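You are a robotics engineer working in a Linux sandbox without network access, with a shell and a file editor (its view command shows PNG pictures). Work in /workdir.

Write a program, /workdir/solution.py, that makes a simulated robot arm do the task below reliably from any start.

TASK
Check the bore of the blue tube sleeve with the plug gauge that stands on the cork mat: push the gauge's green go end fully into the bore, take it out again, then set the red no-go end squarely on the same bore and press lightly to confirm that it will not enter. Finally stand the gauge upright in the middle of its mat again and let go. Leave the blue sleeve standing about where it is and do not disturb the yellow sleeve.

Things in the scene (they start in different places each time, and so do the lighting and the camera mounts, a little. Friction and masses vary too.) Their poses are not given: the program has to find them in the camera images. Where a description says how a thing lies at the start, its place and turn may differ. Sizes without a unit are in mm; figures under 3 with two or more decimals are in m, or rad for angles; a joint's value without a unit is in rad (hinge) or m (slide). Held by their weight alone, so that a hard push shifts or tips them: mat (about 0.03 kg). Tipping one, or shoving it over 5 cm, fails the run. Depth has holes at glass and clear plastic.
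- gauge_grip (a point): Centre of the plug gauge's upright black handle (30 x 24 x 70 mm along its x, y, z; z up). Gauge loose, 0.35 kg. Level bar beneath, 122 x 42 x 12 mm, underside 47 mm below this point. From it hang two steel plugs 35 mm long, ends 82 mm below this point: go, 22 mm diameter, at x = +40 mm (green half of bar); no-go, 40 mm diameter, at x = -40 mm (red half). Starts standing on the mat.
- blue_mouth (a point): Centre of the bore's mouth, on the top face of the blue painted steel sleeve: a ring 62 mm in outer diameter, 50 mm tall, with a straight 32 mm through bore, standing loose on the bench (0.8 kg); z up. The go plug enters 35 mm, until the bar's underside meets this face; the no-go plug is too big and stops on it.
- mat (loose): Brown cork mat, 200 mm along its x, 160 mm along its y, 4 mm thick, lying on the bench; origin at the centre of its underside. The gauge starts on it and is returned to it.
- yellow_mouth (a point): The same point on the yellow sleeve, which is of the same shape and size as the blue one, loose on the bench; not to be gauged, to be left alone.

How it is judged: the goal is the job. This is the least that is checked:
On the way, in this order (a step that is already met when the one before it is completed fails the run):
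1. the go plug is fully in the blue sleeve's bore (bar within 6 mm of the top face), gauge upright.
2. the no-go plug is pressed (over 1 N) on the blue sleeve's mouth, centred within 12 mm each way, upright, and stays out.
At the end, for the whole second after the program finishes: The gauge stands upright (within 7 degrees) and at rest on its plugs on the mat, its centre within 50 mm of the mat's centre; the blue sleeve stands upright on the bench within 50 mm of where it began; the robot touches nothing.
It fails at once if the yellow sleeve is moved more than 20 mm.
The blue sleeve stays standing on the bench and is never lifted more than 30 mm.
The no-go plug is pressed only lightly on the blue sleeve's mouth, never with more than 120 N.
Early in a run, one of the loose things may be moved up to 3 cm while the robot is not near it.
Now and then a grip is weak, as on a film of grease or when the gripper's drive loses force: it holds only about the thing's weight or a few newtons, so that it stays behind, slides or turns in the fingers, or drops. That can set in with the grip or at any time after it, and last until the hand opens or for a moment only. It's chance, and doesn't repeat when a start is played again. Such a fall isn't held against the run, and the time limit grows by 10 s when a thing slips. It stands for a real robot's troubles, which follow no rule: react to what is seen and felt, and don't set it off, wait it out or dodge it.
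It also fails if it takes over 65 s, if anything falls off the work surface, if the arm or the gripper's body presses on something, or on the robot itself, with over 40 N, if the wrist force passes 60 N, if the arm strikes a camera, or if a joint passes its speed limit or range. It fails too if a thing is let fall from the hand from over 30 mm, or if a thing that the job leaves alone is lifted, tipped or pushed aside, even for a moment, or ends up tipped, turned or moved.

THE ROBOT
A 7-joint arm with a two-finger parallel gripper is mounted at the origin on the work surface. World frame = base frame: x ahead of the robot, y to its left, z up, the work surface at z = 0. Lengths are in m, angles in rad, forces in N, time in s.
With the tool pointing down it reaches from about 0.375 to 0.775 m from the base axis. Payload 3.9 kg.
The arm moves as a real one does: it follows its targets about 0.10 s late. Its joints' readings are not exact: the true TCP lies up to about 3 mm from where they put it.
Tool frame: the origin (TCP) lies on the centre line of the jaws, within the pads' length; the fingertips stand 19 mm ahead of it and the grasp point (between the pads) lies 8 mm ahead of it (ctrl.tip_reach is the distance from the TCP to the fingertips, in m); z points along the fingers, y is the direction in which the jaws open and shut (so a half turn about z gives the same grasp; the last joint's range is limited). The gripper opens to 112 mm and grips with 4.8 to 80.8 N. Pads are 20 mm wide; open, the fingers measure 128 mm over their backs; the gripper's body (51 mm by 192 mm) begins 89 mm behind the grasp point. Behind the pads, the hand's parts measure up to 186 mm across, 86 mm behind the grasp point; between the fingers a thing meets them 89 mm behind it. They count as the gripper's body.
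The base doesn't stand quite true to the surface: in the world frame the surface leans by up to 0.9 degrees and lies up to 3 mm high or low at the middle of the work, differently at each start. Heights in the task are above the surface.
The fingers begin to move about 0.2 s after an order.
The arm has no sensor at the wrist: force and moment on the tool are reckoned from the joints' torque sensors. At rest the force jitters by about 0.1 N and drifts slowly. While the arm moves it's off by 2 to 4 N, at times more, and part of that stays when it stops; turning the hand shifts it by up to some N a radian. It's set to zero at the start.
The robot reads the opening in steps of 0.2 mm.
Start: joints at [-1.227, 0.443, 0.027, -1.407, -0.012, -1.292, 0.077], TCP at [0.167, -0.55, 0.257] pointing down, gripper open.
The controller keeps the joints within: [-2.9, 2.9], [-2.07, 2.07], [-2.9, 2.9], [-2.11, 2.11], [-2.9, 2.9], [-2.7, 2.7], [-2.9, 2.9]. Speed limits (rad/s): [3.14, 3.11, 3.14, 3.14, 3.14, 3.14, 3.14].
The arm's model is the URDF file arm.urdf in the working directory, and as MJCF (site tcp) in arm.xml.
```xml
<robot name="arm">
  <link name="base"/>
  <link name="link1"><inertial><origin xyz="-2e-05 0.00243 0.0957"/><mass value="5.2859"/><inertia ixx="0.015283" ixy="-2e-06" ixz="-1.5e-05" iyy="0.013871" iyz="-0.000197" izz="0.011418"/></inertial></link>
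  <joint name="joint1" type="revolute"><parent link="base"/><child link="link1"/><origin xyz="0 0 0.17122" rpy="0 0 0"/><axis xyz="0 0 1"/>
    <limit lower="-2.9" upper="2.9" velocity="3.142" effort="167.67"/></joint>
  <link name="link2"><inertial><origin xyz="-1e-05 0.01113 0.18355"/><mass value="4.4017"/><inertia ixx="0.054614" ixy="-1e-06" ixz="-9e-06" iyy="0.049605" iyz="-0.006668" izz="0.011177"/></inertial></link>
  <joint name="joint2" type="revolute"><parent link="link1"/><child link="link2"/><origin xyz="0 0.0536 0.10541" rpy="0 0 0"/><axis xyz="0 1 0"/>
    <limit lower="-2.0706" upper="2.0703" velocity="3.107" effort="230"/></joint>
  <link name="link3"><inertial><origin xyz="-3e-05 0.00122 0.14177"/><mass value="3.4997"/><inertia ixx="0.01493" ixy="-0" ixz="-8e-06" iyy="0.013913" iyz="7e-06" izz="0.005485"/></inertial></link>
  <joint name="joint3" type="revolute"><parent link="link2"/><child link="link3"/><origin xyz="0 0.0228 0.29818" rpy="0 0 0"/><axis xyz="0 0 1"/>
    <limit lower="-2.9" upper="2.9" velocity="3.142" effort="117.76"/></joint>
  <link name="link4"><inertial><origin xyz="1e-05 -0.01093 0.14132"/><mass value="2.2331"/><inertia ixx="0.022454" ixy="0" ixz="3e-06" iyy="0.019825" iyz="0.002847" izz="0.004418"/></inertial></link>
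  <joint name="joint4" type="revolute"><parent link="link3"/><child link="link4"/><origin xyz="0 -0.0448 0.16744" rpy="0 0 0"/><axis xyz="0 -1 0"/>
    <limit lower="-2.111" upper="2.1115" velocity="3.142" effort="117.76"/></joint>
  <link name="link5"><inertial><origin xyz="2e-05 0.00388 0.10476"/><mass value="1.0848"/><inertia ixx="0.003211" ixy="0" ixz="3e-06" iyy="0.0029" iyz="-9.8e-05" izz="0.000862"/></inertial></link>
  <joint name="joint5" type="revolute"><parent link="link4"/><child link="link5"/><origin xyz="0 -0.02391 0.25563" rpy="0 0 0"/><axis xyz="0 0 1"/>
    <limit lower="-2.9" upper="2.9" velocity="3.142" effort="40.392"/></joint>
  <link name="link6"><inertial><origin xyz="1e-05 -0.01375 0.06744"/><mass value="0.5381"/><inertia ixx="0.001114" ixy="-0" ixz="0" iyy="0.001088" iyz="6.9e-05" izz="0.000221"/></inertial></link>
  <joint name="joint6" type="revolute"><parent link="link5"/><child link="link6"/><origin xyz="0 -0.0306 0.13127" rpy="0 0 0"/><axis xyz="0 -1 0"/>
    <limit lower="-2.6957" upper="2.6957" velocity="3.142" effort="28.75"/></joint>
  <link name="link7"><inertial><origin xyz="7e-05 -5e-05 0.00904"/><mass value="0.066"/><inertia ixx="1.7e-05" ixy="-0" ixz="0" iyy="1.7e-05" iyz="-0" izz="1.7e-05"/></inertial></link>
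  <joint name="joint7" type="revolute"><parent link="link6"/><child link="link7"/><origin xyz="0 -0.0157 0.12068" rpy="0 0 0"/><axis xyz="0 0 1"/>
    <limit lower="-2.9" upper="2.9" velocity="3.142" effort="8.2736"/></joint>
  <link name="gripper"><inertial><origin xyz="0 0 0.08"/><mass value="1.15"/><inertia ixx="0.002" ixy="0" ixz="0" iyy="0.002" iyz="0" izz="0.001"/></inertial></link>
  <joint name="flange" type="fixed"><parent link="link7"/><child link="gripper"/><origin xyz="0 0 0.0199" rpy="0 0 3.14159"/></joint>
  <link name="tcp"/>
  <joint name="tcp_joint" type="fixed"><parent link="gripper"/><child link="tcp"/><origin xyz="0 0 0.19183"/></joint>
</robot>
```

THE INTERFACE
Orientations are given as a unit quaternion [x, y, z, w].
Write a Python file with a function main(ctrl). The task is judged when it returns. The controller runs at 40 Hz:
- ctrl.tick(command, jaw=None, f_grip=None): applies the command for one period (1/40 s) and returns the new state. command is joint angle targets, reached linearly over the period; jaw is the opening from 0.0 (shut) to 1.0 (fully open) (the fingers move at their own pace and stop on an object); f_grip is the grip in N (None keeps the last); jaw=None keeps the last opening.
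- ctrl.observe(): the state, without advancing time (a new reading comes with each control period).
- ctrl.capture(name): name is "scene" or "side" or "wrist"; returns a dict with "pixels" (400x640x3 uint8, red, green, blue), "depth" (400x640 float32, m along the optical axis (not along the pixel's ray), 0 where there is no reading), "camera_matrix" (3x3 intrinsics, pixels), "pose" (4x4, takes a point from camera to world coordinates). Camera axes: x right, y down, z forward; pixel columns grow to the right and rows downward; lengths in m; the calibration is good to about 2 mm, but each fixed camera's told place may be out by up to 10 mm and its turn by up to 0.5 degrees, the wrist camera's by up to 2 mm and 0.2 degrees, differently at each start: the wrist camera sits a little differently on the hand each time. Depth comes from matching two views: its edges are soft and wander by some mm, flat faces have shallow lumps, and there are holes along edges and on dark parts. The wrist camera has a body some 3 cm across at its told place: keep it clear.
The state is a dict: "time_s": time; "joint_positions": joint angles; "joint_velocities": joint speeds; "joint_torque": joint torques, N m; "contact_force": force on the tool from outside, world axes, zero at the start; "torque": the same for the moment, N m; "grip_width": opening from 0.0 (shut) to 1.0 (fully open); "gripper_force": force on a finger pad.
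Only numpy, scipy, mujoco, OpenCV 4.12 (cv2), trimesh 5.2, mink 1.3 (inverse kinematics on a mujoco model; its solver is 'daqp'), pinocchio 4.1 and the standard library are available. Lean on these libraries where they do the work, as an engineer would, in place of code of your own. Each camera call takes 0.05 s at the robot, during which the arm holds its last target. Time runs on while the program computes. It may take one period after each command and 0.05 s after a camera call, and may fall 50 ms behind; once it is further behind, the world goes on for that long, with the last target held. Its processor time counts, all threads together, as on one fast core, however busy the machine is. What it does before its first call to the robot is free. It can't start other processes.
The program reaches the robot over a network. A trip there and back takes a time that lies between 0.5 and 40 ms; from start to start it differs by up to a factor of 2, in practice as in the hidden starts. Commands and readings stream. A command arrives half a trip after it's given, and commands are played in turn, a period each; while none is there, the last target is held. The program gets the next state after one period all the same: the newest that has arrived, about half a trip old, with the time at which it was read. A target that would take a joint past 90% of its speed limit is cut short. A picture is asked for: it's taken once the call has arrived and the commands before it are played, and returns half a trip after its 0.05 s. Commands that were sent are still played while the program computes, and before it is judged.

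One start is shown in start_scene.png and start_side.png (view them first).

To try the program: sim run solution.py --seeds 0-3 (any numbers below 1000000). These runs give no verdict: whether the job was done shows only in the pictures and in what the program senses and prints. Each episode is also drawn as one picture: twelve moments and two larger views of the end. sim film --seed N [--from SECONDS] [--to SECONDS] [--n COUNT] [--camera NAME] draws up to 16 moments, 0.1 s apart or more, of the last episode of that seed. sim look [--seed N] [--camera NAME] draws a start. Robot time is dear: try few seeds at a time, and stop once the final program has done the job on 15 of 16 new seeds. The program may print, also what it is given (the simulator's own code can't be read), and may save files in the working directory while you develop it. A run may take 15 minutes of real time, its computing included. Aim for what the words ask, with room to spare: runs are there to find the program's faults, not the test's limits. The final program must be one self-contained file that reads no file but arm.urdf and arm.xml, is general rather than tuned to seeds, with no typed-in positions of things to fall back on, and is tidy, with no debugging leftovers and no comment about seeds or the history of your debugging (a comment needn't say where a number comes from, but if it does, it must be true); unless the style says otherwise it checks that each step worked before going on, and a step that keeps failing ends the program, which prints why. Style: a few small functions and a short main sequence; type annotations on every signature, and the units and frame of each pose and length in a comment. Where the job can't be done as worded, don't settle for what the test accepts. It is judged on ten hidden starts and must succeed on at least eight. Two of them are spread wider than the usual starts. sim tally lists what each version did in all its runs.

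```bash
cd /workdir; ls -la; cat arm.xml; sim --help; nproc
```

View /workdir/start_scene.png

View /workdir/start_side.png

```text
total 648
drwxr-xr-x  3 agent agent   4096 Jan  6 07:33 .
drwxr-xr-x 23 root  root    4096 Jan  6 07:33 ..
-rw-r--r--  1 agent agent   3468 Jan  1  1970 arm.urdf
-rw-r--r--  1 agent agent   2406 Jan  1  1970 arm.xml
drwxr-xr-x  2 agent agent   4096 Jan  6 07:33 pics
-rw-r--r--  1 agent agent 309246 Jan  1  1970 start_scene.png
-rw-r--r--  1 agent agent 329746 Jan  1  1970 start_side.png
<mujoco model="arm">
  <compiler angle="radian" eulerseq="XYZ"/>
  <worldbody>
    <body name="link1" pos="0 0 0.17122" euler="0 0 0">
      <joint name="joint1" axis="0 0 1" range="-2.9 2.9" armature="4.43"/>
      <inertial pos="-2e-05 0.00243 0.0957" mass="5.2859" fullinertia="0.015283 0.013871 0.011418 -2e-06 -1.5e-05 -0.000197"/>
      <body name="link2" pos="0 0.0536 0.10541" euler="0 0 0">
        <joint name="joint2" axis="0 1 0" range="-2.0706 2.0703" armature="7.36"/>
        <inertial pos="-1e-05 0.01113 0.18355" mass="4.4017" fullinertia="0.054614 0.049605 0.011177 -1e-06 -9e-06 -0.006668"/>
        <body name="link3" pos="0 0.0228 0.29818" euler="0 0 0">
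          <joint name="joint3" axis="0 0 1" range="-2.9 2.9" armature="2.54"/>
          <inertial pos="-3e-05 0.00122 0.14177" mass="3.4997" fullinertia="0.01493 0.013913 0.005485 -0 -8e-06 7e-06"/>
          <body name="link4" pos="0 -0.0448 0.16744" euler="0 0 0">
            <joint name="joint4" axis="0 -1 0" range="-2.111 2.1115" armature="1.55"/>
            <inertial pos="1e-05 -0.01093 0.14132" mass="2.2331" fullinertia="0.022454 0.019825 0.004418 0 3e-06 0.002847"/>
            <body name="link5" pos="0 -0.02391 0.25563" euler="0 0 0">
              <joint name="joint5" axis="0 0 1" range="-2.9 2.9" armature="0.265"/>
              <inertial pos="2e-05 0.00388 0.10476" mass="1.0848" fullinertia="0.003211 0.0029 0.000862 0 3e-06 -9.8e-05"/>
              <body name="link6" pos="0 -0.0306 0.13127" euler="0 0 0">
                <joint name="joint6" axis="0 -1 0" range="-2.6957 2.6957" armature="0.163"/>
                <inertial pos="1e-05 -0.01375 0.06744" mass="0.5381" fullinertia="0.001114 0.001088 0.000221 -0 0 6.9e-05"/>
                <body name="link7" pos="0 -0.0157 0.12068" euler="0 0 0">
                  <joint name="joint7" axis="0 0 1" range="-2.9 2.9" armature="0.0205"/>
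                  <inertial pos="7e-05 -5e-05 0.00904" mass="0.066" fullinertia="1.7e-05 1.7e-05 1.7e-05 -0 0 -0"/>
                  <body name="gripper" pos="0 0 0.0199" euler="0 0 3.14159">
                    <inertial pos="0 0 0.080" mass="1.15" diaginertia="0.002 0.002 0.001"/>
                    <site name="tcp" pos="0 0 0.19183"/>
                  </body>
                </body>
              </body>
            </body>
          </body>
        </body>
      </body>
    </body>
  </worldbody>
</mujoco>usage: sim [-h] {run,look,film,tally} ...

positional arguments:
  {run,look,film,tally}

options:
  -h, --help            show this help message and exit
4
```

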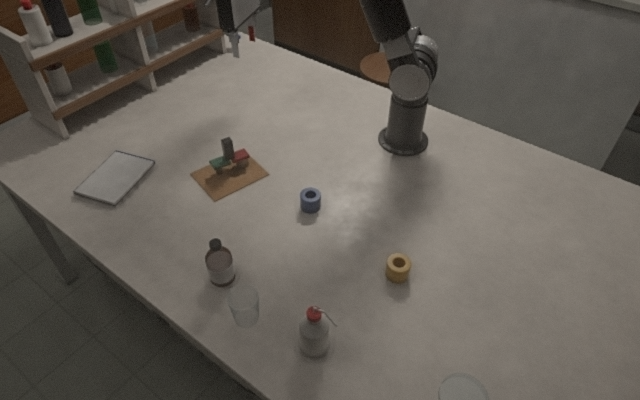

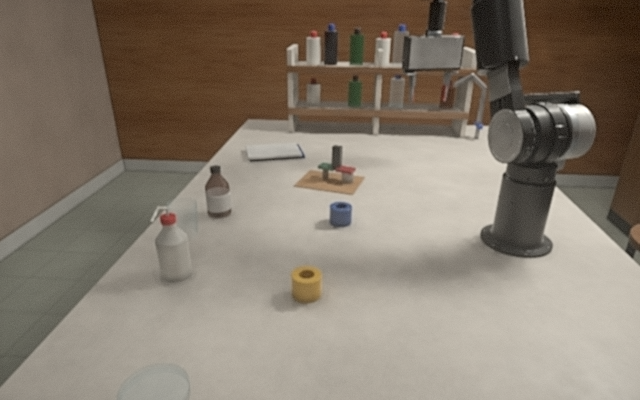

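```bash
cd /workdir; for c in run look film tally; do sim $c --help; done; for s in 1 2 3 4 5 6; do sim look --seed $s --camera scene; done; sim look --seed 1 --camera wrist; ls pics; python -c "import matplotlib; print('mpl')"
```

```text
usage: sim run [-h] [--seeds SEEDS] [--film] program

positional arguments:
  program

options:
  -h, --help     show this help message and exit
  --seeds SEEDS
  --film
usage: sim look [-h] [--seed SEED] [--camera CAMERA]

options:
  -h, --help       show this help message and exit
  --seed SEED
  --camera CAMERA
usage: sim film [-h] [--seed SEED] [--from START] [--to STOP] [--n N]
                [--camera CAMERA]

options:
  -h, --help       show this help message and exit
  --seed SEED
  --from START
  --to STOP
  --n N
  --camera CAMERA
usage: sim tally [-h] [program]

positional arguments:
  program

options:
  -h, --help  show this help message and exit
picture: /workdir/pics/look_1.png
picture: /workdir/pics/look_2.png
picture: /workdir/pics/look_3.png
picture: /workdir/pics/look_4.png
picture: /workdir/pics/look_5.png
picture: /workdir/pics/look_6.png
picture: /workdir/pics/look_7.png
look_1.png
look_2.png
look_3.png
look_4.png
look_5.png
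look_6.png
look_7.png
Traceback (most recent call last):
  File "<string>", line 1, in <module>
    import matplotlib; print('mpl')
    ^^^^^^^^^^^^^^^^^
ModuleNotFoundError: No module named 'matplotlib'
```

```bash
cd /workdir; python -c "
import cv2,numpy as np
ims=[cv2.imread(f'pics/look_{i}.png') for i in range(1,8)]
print([i.shape for i in ims])
ims.append(ims[0]*0)
cv2.imwrite('m.png',np.vstack([np.hstack(ims[i:i+2]) for i in range(0,8,2)]))"
```

View /workdir/m.png

```text
[(400, 640, 3), (400, 640, 3), (400, 640, 3), (400, 640, 3), (400, 640, 3), (400, 640, 3), (400, 640, 3)]
```

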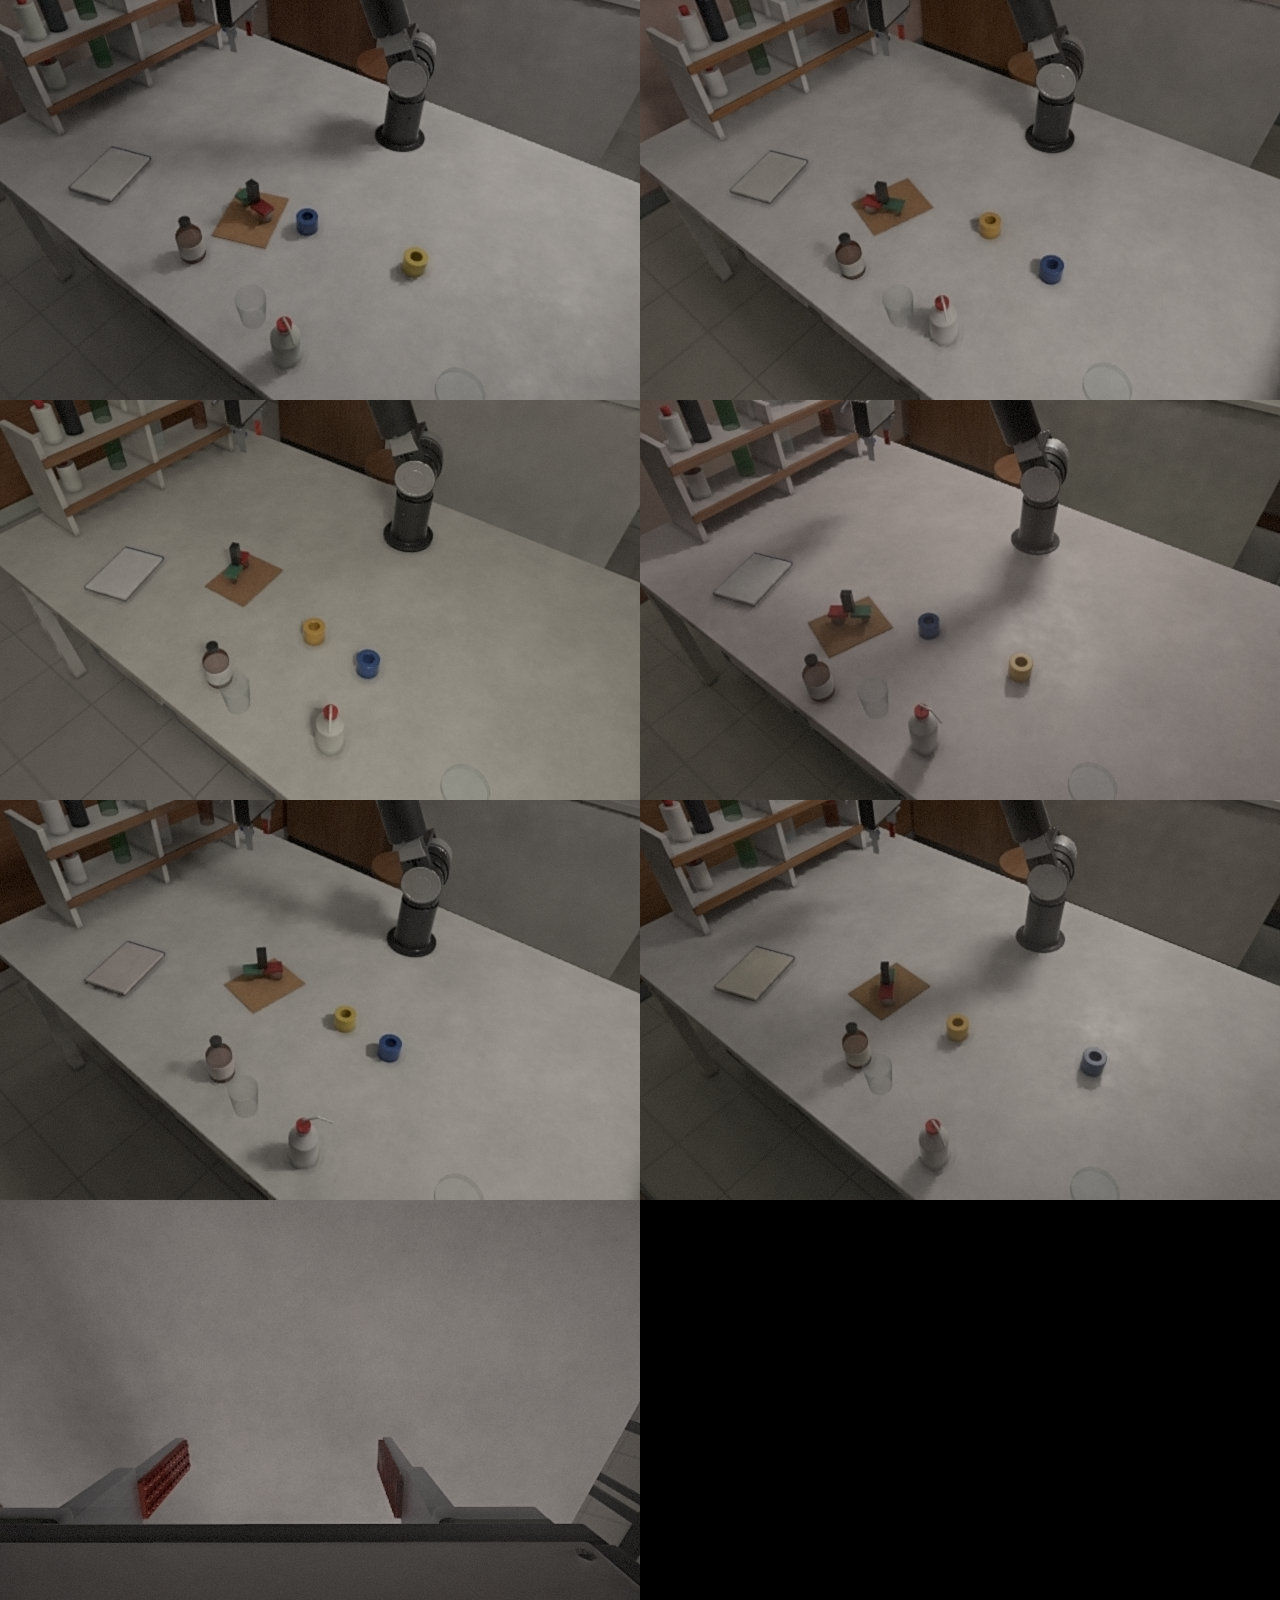

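```bash
cd /workdir; mkdir -p data; cat > probe0.py <<'E'
import numpy as np, pickle, mujoco, time
def main(ctrl):
    m=mujoco.MjModel.from_xml_path('arm.xml'); d=mujoco.MjData(m)
    s=ctrl.observe(); print(s, ctrl.tip_reach, [a for a in dir(ctrl) if a[0]!='_'])
    d.qpos[:]=s['joint_positions']; mujoco.mj_kinematics(m,d)
    T=np.eye(4);T[:3,:3]=d.site_xmat[0].reshape(3,3);T[:3,3]=d.site_xpos[0]
    np.set_printoptions(precision=4,suppress=True)
    print(T)
    out={}
    for c in ['scene','side','wrist']:
        out[c]=ctrl.capture(c); print(c,out[c]['pose'],out[c]['camera_matrix'],out[c].keys(),ctrl.observe()['time_s'])
    print(np.linalg.inv(T)@out['wrist']['pose'])
    pickle.dump(out,open('data/start_%d.pkl'%int(time.time()*10%1e6),'wb'))
E
sim run probe0.py --seeds 1; ls data
```

```text
seed 1: ran (1.54 s)
  peaks (forces smoothed over 0.04 s; joint_speed as a share of its limit): {'wrist_N': 0.15, 'joint_speed': 0.0}
  printed:
    {'time_s': 0.0, 'joint_positions': array([-1.22710848,  0.44353863,  0.02747773, -1.40804209, -0.01209623,
           -1.29159004,  0.07698776]), 'joint_velocities': array([-0.0017993 , -0.00014325,  0.00235177,  0.00162312,  0.00146645,
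            0.0023642 ,  0.00094321]), 'joint_torque': array([ 3.61674196e-01, -3.27513969e+01, -1.26398315e+00,  1.78945126e+01,
           -6.68209439e-01,  3.10031385e-02,  2.57952459e-02]), 'contact_force': array([0., 0., 0.]), 'torque': array([ 0.0031349 , -0.00717252,  0.00212206]), 'gripper_force': 0.0, 'grip_width': 1.00035682426405} 0.019 ['IKError', 'capture', 'observe', 'tick', 'tip_reach']
    [[ 0.2906 -0.9568 -0.0004  0.167 ]
     [-0.9568 -0.2906  0.0014 -0.5499]
     [-0.0014 -0.0001 -1.      0.2568]
     [ 0.      0.      0.      1.    ]]
    scene [[-0.6058  0.5575 -0.5676  1.2336]
     [ 0.7955  0.4372 -0.4197  0.5536]
     [ 0.0142 -0.7058 -0.7083  0.9981]
     [ 0.      0.      0.      1.    ]] [[476.7417   0.     314.7167]
     [  0.     476.7417 199.737 ]
     [  0.       0.       1.    ]] dict_keys(['pixels', 'depth', 'camera_matrix', 'pose']) 0.0667
    side [[-0.9979 -0.0212  0.062   0.4175]
     [-0.0652  0.411  -0.9093  1.0349]
     [-0.0062 -0.9114 -0.4115  0.5514]
     [ 0.      0.      0.      1.    ]] [[441.8018   0.     320.3703]
     [  0.     441.8018 206.0597]
     [  0.       0.       1.    ]] dict_keys(['pixels', 'depth', 'camera_matrix', 'pose']) 0.15
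    wrist [[-0.9568 -0.2813 -0.0742  0.1702]
     [-0.2909  0.9235  0.2502 -0.6337]
     [-0.0019  0.2609 -0.9654  0.427 ]
     [ 0.      0.      0.      1.    ]] [[341.7771   0.     321.2171]
     [  0.     341.7771 204.2323]
     [  0.       0.       1.    ]] dict_keys(['pixels', 'depth', 'camera_matrix', 'pose']) 0.225
    [[ 0.0003 -0.9657 -0.2596  0.0809]
     [ 1.      0.0007 -0.0017  0.0213]
     [ 0.0018 -0.2596  0.9657 -0.1703]
     [ 0.      0.      0.      1.    ]]
1 run
start_208518.pkl
```

```bash
cd /workdir; cat > probe1.py <<'E'
import numpy as np, pickle, mujoco, time, mink, cv2
from scipy.spatial.transform import Rotation as Rot
m=mujoco.MjModel.from_xml_path('arm.xml'); cfg=mink.Configuration(m)
ft=mink.FrameTask('tcp','site',1.0,0.5); pt=mink.PostureTask(m,np.array([0,0,.05,0,0,0,0])); pt.set_target(np.zeros(7))
def fk(q):
    cfg.update(q); return cfg.get_transform_frame_to_world('tcp','site').as_matrix()
def ik(T,q,n=3):
    cfg.update(q); ft.set_target(mink.SE3.from_matrix(T))
    for i in range(n): cfg.integrate_inplace(mink.solve_ik(cfg,[ft,pt],1.0,'daqp',1e-5),1.0)
    return cfg.q.copy()
def down(p,yaw):
    T=np.eye(4);T[:3,:3]=Rot.from_euler('xz',[np.pi,yaw]).as_matrix();T[:3,3]=p;return T
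def cloud(c):
    K=c['camera_matrix'];v,u=np.mgrid[:400,:640];z=c['depth']
    P=np.stack([(u-K[0,2])/K[0,0]*z,(v-K[1,2])/K[1,1]*z,z],-1);return P@c['pose'][:3,:3].T+c['pose'][:3,3]
def main(ctrl):
    np.set_printoptions(precision=4,suppress=True)
    out={};log=[]
    q=ctrl.observe()['joint_positions'].copy()
    def cap(n,c):
        out[n]=ctrl.capture(c); out[n]['state']=ctrl.observe(); out[n]['tcp']=fk(out[n]['state']['joint_positions']); return out[n]
    def go(T,dur,**k):
        nonlocal q
        q1=q.copy()
        T0=fk(q);n=int(dur*40);rv=Rot.from_matrix(T[:3,:3]@T0[:3,:3].T).as_rotvec()
        for i in range(1,n+13):
            s=min(1,i/n);s=s**3*(10-15*s+6*s*s);X=np.eye(4);X[:3,3]=T0[:3,3]+s*(T[:3,3]-T0[:3,3]);X[:3,:3]=Rot.from_rotvec(s*rv).as_matrix()@T0[:3,:3]
            q=ik(X,q);st=ctrl.tick(q,**k);log.append((st,X[:3,3].copy(),fk(st['joint_positions'])[:3,3]))
        print(st['time_s'],q,log[-1][2]-T[:3,3],st['contact_force'],st['grip_width'])
    c=cap('scene','scene');cap('side','side')
    P=cloud(c);hsv=cv2.cvtColor(c['pixels'],cv2.COLOR_RGB2HSV)
    ws=(P[...,0]>.25)&(P[...,0]<.75)&(abs(P[...,1])<.55)&(P[...,2]>.02)&(P[...,2]<.08)&(hsv[...,1]>80)
    g=np.median(P[ws&(abs(hsv[...,0]-75.)<20)],0);r=np.median(P[ws&((hsv[...,0]<5)|(hsv[...,0]>170))],0);b=np.median(P[ws&(abs(hsv[...,0]-112.)<15)],0)
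    print(g,r,b);c0=(g+r)/2;yaw=np.arctan2(*(g-r)[1::-1])+np.pi/2;az=np.arctan2(c0[1],c0[0]);yaw=az+(yaw-az+np.pi/2)%np.pi-np.pi/2
    f=np.array([np.cos(yaw),np.sin(yaw),0])
    go(down(np.r_[c0[:2],.24]-.04*f,yaw),2);cap('high','wrist')
    go(down(np.r_[c0[:2],.17]-.02*f,yaw),1);cap('low','wrist')
    go(down(np.r_[b[:2],.17]-.05*f,yaw),2);cap('blue','wrist');cap('scene2','scene')
    pickle.dump((out,log),open('data/p1_%d.pkl'%int(time.time()*10%1e6),'wb'))
E
sim run probe1.py --seeds 1-2; ls data
```

```text
seed 1: ran (7.7 s)
  peaks (forces smoothed over 0.04 s; joint_speed as a share of its limit): {'wrist_N': 1.12, 'joint_speed': 0.33}
  printed:
    [ 0.5901 -0.1722  0.0432] [ 0.5841 -0.1069  0.0478] [0.5357 0.0117 0.0359]
    2.45 [-0.1877  0.4401  0.     -1.461  -0.     -1.2405 -0.2795] [-0.      0.0002  0.0002] [ 1.2357  7.0517 -1.1218] 1.00035682426405
    3.8333 [-0.1782  0.5363 -0.     -1.5023 -0.     -1.103  -0.2701] [-0.     -0.0001 -0.0002] [ 2.559   9.0941 -0.4155] 1.00035682426405
    6.2167 [ 0.0943  0.3516  0.     -1.7971  0.     -0.9929  0.0024] [-0.     -0.0002 -0.0001] [0.632  6.4988 0.84  ] 1.00035682426405
seed 2: stopped at 0.18 s: the program stopped with an error, or used up its computing time (0.18 s)
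  peaks (forces smoothed over 0.04 s; joint_speed as a share of its limit): {'wrist_N': 0.02, 'joint_speed': 0.0}
  printed:
    numpy/_core/fromnumeric.py:3860: RuntimeWarning: Mean of empty slice.
      return _methods._mean(a, axis=axis, dtype=dtype,
    numpy/_core/_methods.py:136: RuntimeWarning: invalid value encountered in divide
      ret = um.true_divide(
    numpy/linalg/_linalg.py:2431: RuntimeWarning: invalid value encountered in det
      r = _umath_linalg.det(a, signature=signature)
    Traceback (most recent call last):
      File "/workdir/probe1.py", line 36, in main
        go(down(np.r_[c0[:2],.24]-.04*f,yaw),2);cap('high','wrist')
        ~~^^^^^^^^^^^^^^^^^^^^^^^^^^^^^^^^^^^^^
      File "/workdir/probe1.py", line 25, in go
        T0=fk(q);n=int(dur*40);rv=Rot.from_matrix(T[:3,:3]@T0[:3,:3].T).as_rotvec()
                                  ~~~~~~~~~~~~~~~^^^^^^^^^^^^^^^^^^^^^^
      File "scipy/spatial/transform/_rotation.pyx", line 1159, in scipy.spatial.transform._rotation.Rotation.from_matrix
    numpy.linalg.LinAlgError: SVD did not converge
    [nan nan nan] [ 0.6237 -0.2219  0.0308] [0.5097 0.3112 0.0387]
seed 1 drawn, picture: /workdir/pics/film_3_1.png
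2 run
p1_209081.pkl
start_208518.pkl
```

```bash
cd /workdir; cat > v.py <<'E'
import pickle,sys,cv2,numpy as np
from probe1 import cloud
out,log=pickle.load(open(sys.argv[1],'rb'))
rows=[]
for n in sys.argv[2:]:
    c=out[n];P=cloud(c);h=np.clip((P[...,2]+.01)/.14,0,1);im=cv2.applyColorMap((h*255).astype('u1'),cv2.COLORMAP_TURBO);im[c['depth']==0]=0
    rows.append(np.hstack([c['pixels'][...,::-1],im]))
cv2.imwrite('m.png',np.vstack(rows))
E
python v.py data/p1_209081.pkl scene high low blue
```

View /workdir/m.png

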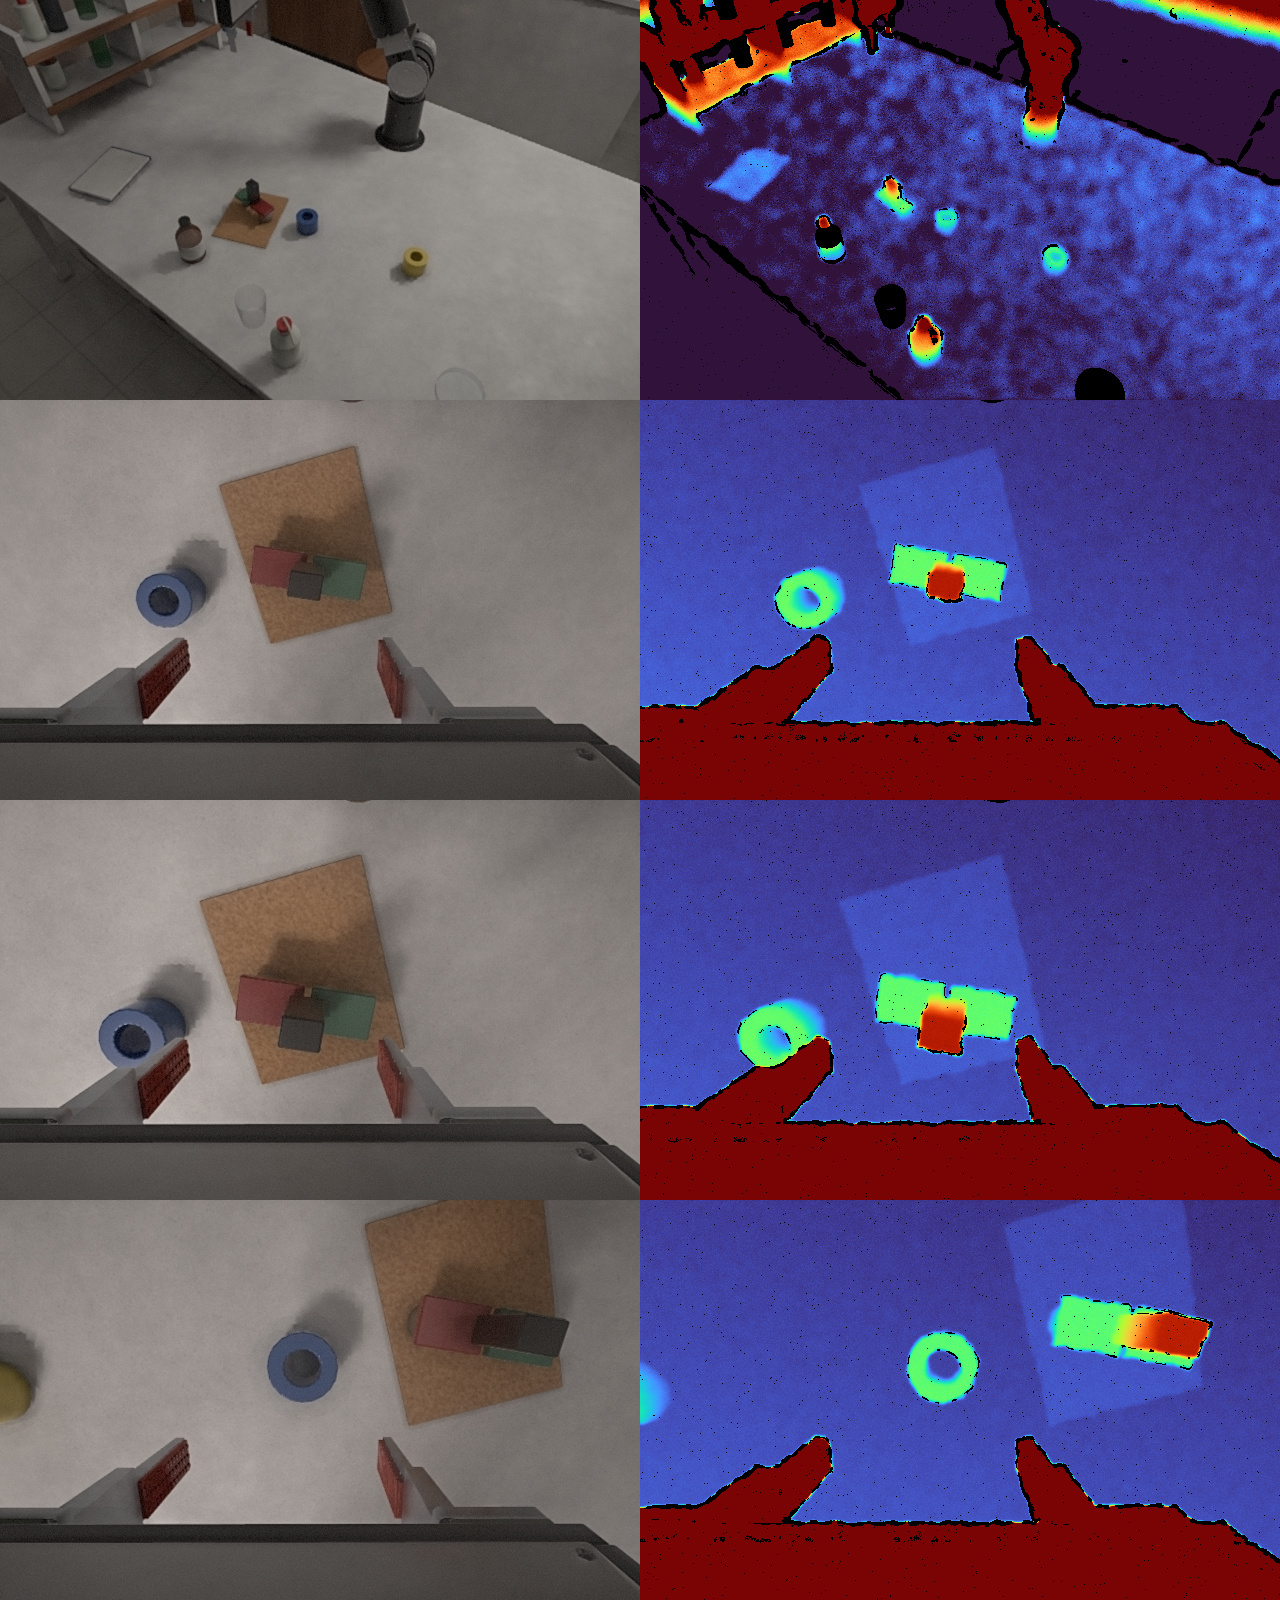

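```bash
cd /workdir; cat > a.py <<'E'
import pickle,cv2,numpy as np
from probe1 import cloud
np.set_printoptions(precision=4,suppress=True,linewidth=200)
out,log=pickle.load(open('data/p1_209081.pkl','rb'))
def wb(im,ref): return cv2.cvtColor((im*(0.5/ref)).astype('f4'),cv2.COLOR_RGB2HSV)
c=out['low'];h=wb(c['pixels'],np.median(c['pixels'][50:150,450:600].reshape(-1,3),0));P=cloud(c)
for n,(u,v) in dict(red=(260,200),green=(350,215),handle=(300,235),hf=(303,205),mat=(280,120),matsh=(300,170),blue=(110,240),pad=(165,275),shadow=(200,190),table=(500,100)).items():
    print(n,h[v-2:v+3,u-2:u+3].reshape(-1,3).mean(0),h[v-2:v+3,u-2:u+3].reshape(-1,3).std(0),P[v,u])
print(P[165:235,255,2]*1000); print(h[165:235,255,0].round())
print(P[165:260,303,2]*1000)
c=out['scene'];P=cloud(c)
for n,(u,v) in dict(bottle=(184,222),wash=(285,323),note=(110,175),glass=(251,330)).items():print(n,P[v,u])
for i in range(1,7):
    im=cv2.imread(f'pics/look_{i}.png')[...,::-1];h=wb(im,np.median(im[150:300,420:560].reshape(-1,3),0))
    hh=h[130:300,190:480];m=hh[...,1]>.25
    print(np.histogram(hh[m][:,0],np.arange(0,361,10))[0])
F=np.array([l[0]['contact_force'] for l in log]);print(F[::6]); print([round(l[0]['time_s'],3) for l in log[:10]])
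E
python a.py
```

```text
red [29.3203  0.4039  0.4081] [97.5007  0.0104  0.0086] [ 0.5709 -0.1082  0.0502]
green [142.5021   0.2019   0.3228] [0.723  0.0058 0.0105] [ 0.5641 -0.1884  0.049 ]
handle [13.2651  0.0328  0.2228] [8.2905 0.0102 0.0089] [ 0.5675 -0.1479  0.1195]
hf [22.8225  0.3346  0.2029] [1.8071 0.0294 0.0127] [ 0.5785 -0.1471  0.0818]
mat [27.1208  0.4032  0.4887] [0.3971 0.0099 0.0094] [ 0.6389 -0.116   0.0027]
matsh [26.4577  0.4282  0.2747] [0.6191 0.022  0.0121] [ 0.5925 -0.1387  0.0028]
blue [222.2084   0.339    0.4932] [0.416  0.0119 0.0177] [0.5214 0.0248 0.0511]
pad [5.4599 0.7148 0.2235] [1.9929 0.1487 0.0471] [ 0.563  -0.0834  0.1822]
shadow [285.4906   0.0107   0.3945] [24.9763  0.0041  0.0106] [ 0.5624 -0.0389  0.001 ]
table [196.3813   0.0032   0.513 ] [78.15    0.0029  0.0093] [ 0.6768 -0.3248 -0.0036]
[  2.5376   4.1472   2.727    3.7173   1.4035   3.2041   3.2452   3.3621   4.7031   8.0898  17.067   28.129   36.6002  43.5748  48.0843  48.7241  50.0076  50.4168  50.6242  49.8049  49.4899  49.6576
  49.2088  48.606   49.5722  49.0181  48.7452  48.8519  50.0037 340.1445  50.2017  49.9319  50.0716  49.7249  50.9053  50.0135  51.2169  49.6842  50.151   50.2208  49.7853  50.584   50.0731  49.5097
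  50.0377  51.4515  51.4117  49.7072  51.7281  50.8393  50.8347  50.6894  50.0005  50.6178  51.4617  49.3815  43.7387  32.4521  19.3588   9.2061   4.8991   3.4959   3.6247   2.9066   2.3609   5.2805
   4.7036   5.0483   4.1566   4.9598]
[ 27.  28.  27.  28.  27.  27.  27.  27.  25.  25.  21.  19.  13.  10.   5.   2.   0.   2.   0.   1.   0.   1.   0.   1.   0.   0.   0.   0.   0.   0.   2.   0.   1.   1.   1.   1. 360. 360.   0.
   0.   1.   1.   1. 360. 360.   0. 360. 360. 360.   0. 360.   0. 360. 360.   1.   3.   6.   9.  15.  21.  24.  26.  27.  27.  27.  27.  27.  28.  28.  27.]
[  1.8739   2.8638   2.5749   2.2302   2.948    2.981    3.2433   1.7241   3.0786   3.0164   5.0877   3.262    2.4986   4.1434   2.6003   4.4763   9.6191 340.1445 340.1445  43.9971  45.1242  45.3675
  41.7247  40.3297  40.4644  38.6343  37.4636  38.353   38.0613  39.0353  43.295   48.6173  53.5623  59.8333  63.0773  65.6238  69.7859  72.1086  75.3756  77.0964  81.7988  82.867   86.7783  89.823
  93.761   96.4952 100.1545 104.2467 105.4316 109.3213 111.3491 113.5108 116.4399 117.5207 119.085  119.0895 120.0537 120.4166 120.1295 120.8026 119.8852 119.6393 120.1113 121.0941 119.329  120.1296
 120.3839 119.4253 121.0882 120.2469 120.0435 120.9468 118.4629 120.1165 119.6085 120.0177 119.8281 119.5012 119.3354 120.7676 119.8872 119.6031 119.4446 120.6542 119.2761 108.235  340.1445 340.1445
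  18.5876   6.6275   4.9323   4.3031   4.7493   5.5634   5.6673]
bottle [ 0.7963 -0.1654  0.1303]
wash [0.8641 0.2124 0.144 ]
note [ 0.7452 -0.5844  0.0142]
glass [ 0.8612  0.1008 -0.0077]
[ 236  182 2196   49  646    6    7    2    1    1    2    0    3   12   30    0    0    0    0    0    0   18  445    2    3    0    0    0    0    0    0    0    0    0    0    1]
[ 237  220 1766  653   29   12    6    3    2    1    0    0    2    8   59    0    0    0    0    0    0    0  534    0    0    0    0    0    0    0    0    0    0    0    0    1]
[  97   59 1703  584   18    0    0    0    0    0    0    0    4    8   42   60    0    0    0    0    0    0  544    0    0    0    0    0    0    0    0    0    0    0    0    4]
[ 192   59 1446  504   42    1    1    0    0    0    0    0    0    0    0    0    0    0    0    0    0    0  294    4    0    0    0    0    0    0    0    0    0    0    0    0]
[ 170  101 1732  147  528   10    7    2    1    0    1    0    1    9   62    5    0    0    0    0    0    0  513    1    2    0    0    0    0    0    0    0    0    0    0    1]
[ 189  119 1008 1430   27    0    0    0    0    0    0    0    0    0    0    0    0    0    0    0    0    0    0    0    0    0    0    0    0    0    0    0    0    0    0    7]
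[[ 0.0217 -0.066  -0.0973]
 [ 0.391   1.2029  0.4033]
 [-0.2359  0.99    1.4297]
 [ 1.4464 -0.958   0.1716]
 [-0.3794  1.3016 -1.2734]
 [ 0.1374  3.1418  0.2794]
 [ 1.5879  2.2689 -0.3421]
 [ 1.2527  3.1969  1.7426]
 [ 2.4165  3.6086  1.6073]
 [ 3.4878  5.6341  0.3029]
 [ 3.1998  6.2608 -0.6543]
 [ 0.4447  6.9867 -0.3268]
 [ 2.7514  8.3287  1.1474]
 [ 2.2203  6.5522 -0.3056]
 [ 1.4049  6.5753 -0.9821]
 [ 1.3618  6.8735 -1.2286]
 [ 1.0122  6.9367 -1.2599]
 [ 0.5004  7.8654 -0.8611]
 [ 0.141   7.2588  0.8068]
 [ 1.0245  7.9001  0.111 ]
 [ 2.9177  7.5141 -0.3568]
 [ 1.1882  7.7521  0.9246]
 [ 2.7321  8.8999 -0.3062]
 [ 2.7247  9.0325 -0.3696]
 [ 2.6384  9.1306 -0.3123]
 [ 2.8081  9.2473 -0.2716]
 [ 2.8735  8.5026 -0.3967]
 [ 1.0799  8.1339 -1.8397]
 [ 1.6842  6.4736 -2.1026]
 [ 1.485   6.8337 -0.1446]
 [ 3.3109  7.0183  1.6402]
 [ 2.5724  5.2259  0.2525]
 [ 3.7188  8.1795  1.9204]
 [ 2.2766  7.9123  0.7067]
 [ 1.7068  6.1881  1.7504]
 [ 1.2888  7.1963  0.6889]
 [ 0.8833  6.9233  1.2471]
 [ 0.9575  6.478   0.6304]
 [ 0.7178  6.3929  0.8755]
 [ 0.7178  6.429   0.787 ]]
[0.175, 0.2, 0.225, 0.25, 0.275, 0.3, 0.325, 0.35, 0.375, 0.4]
```

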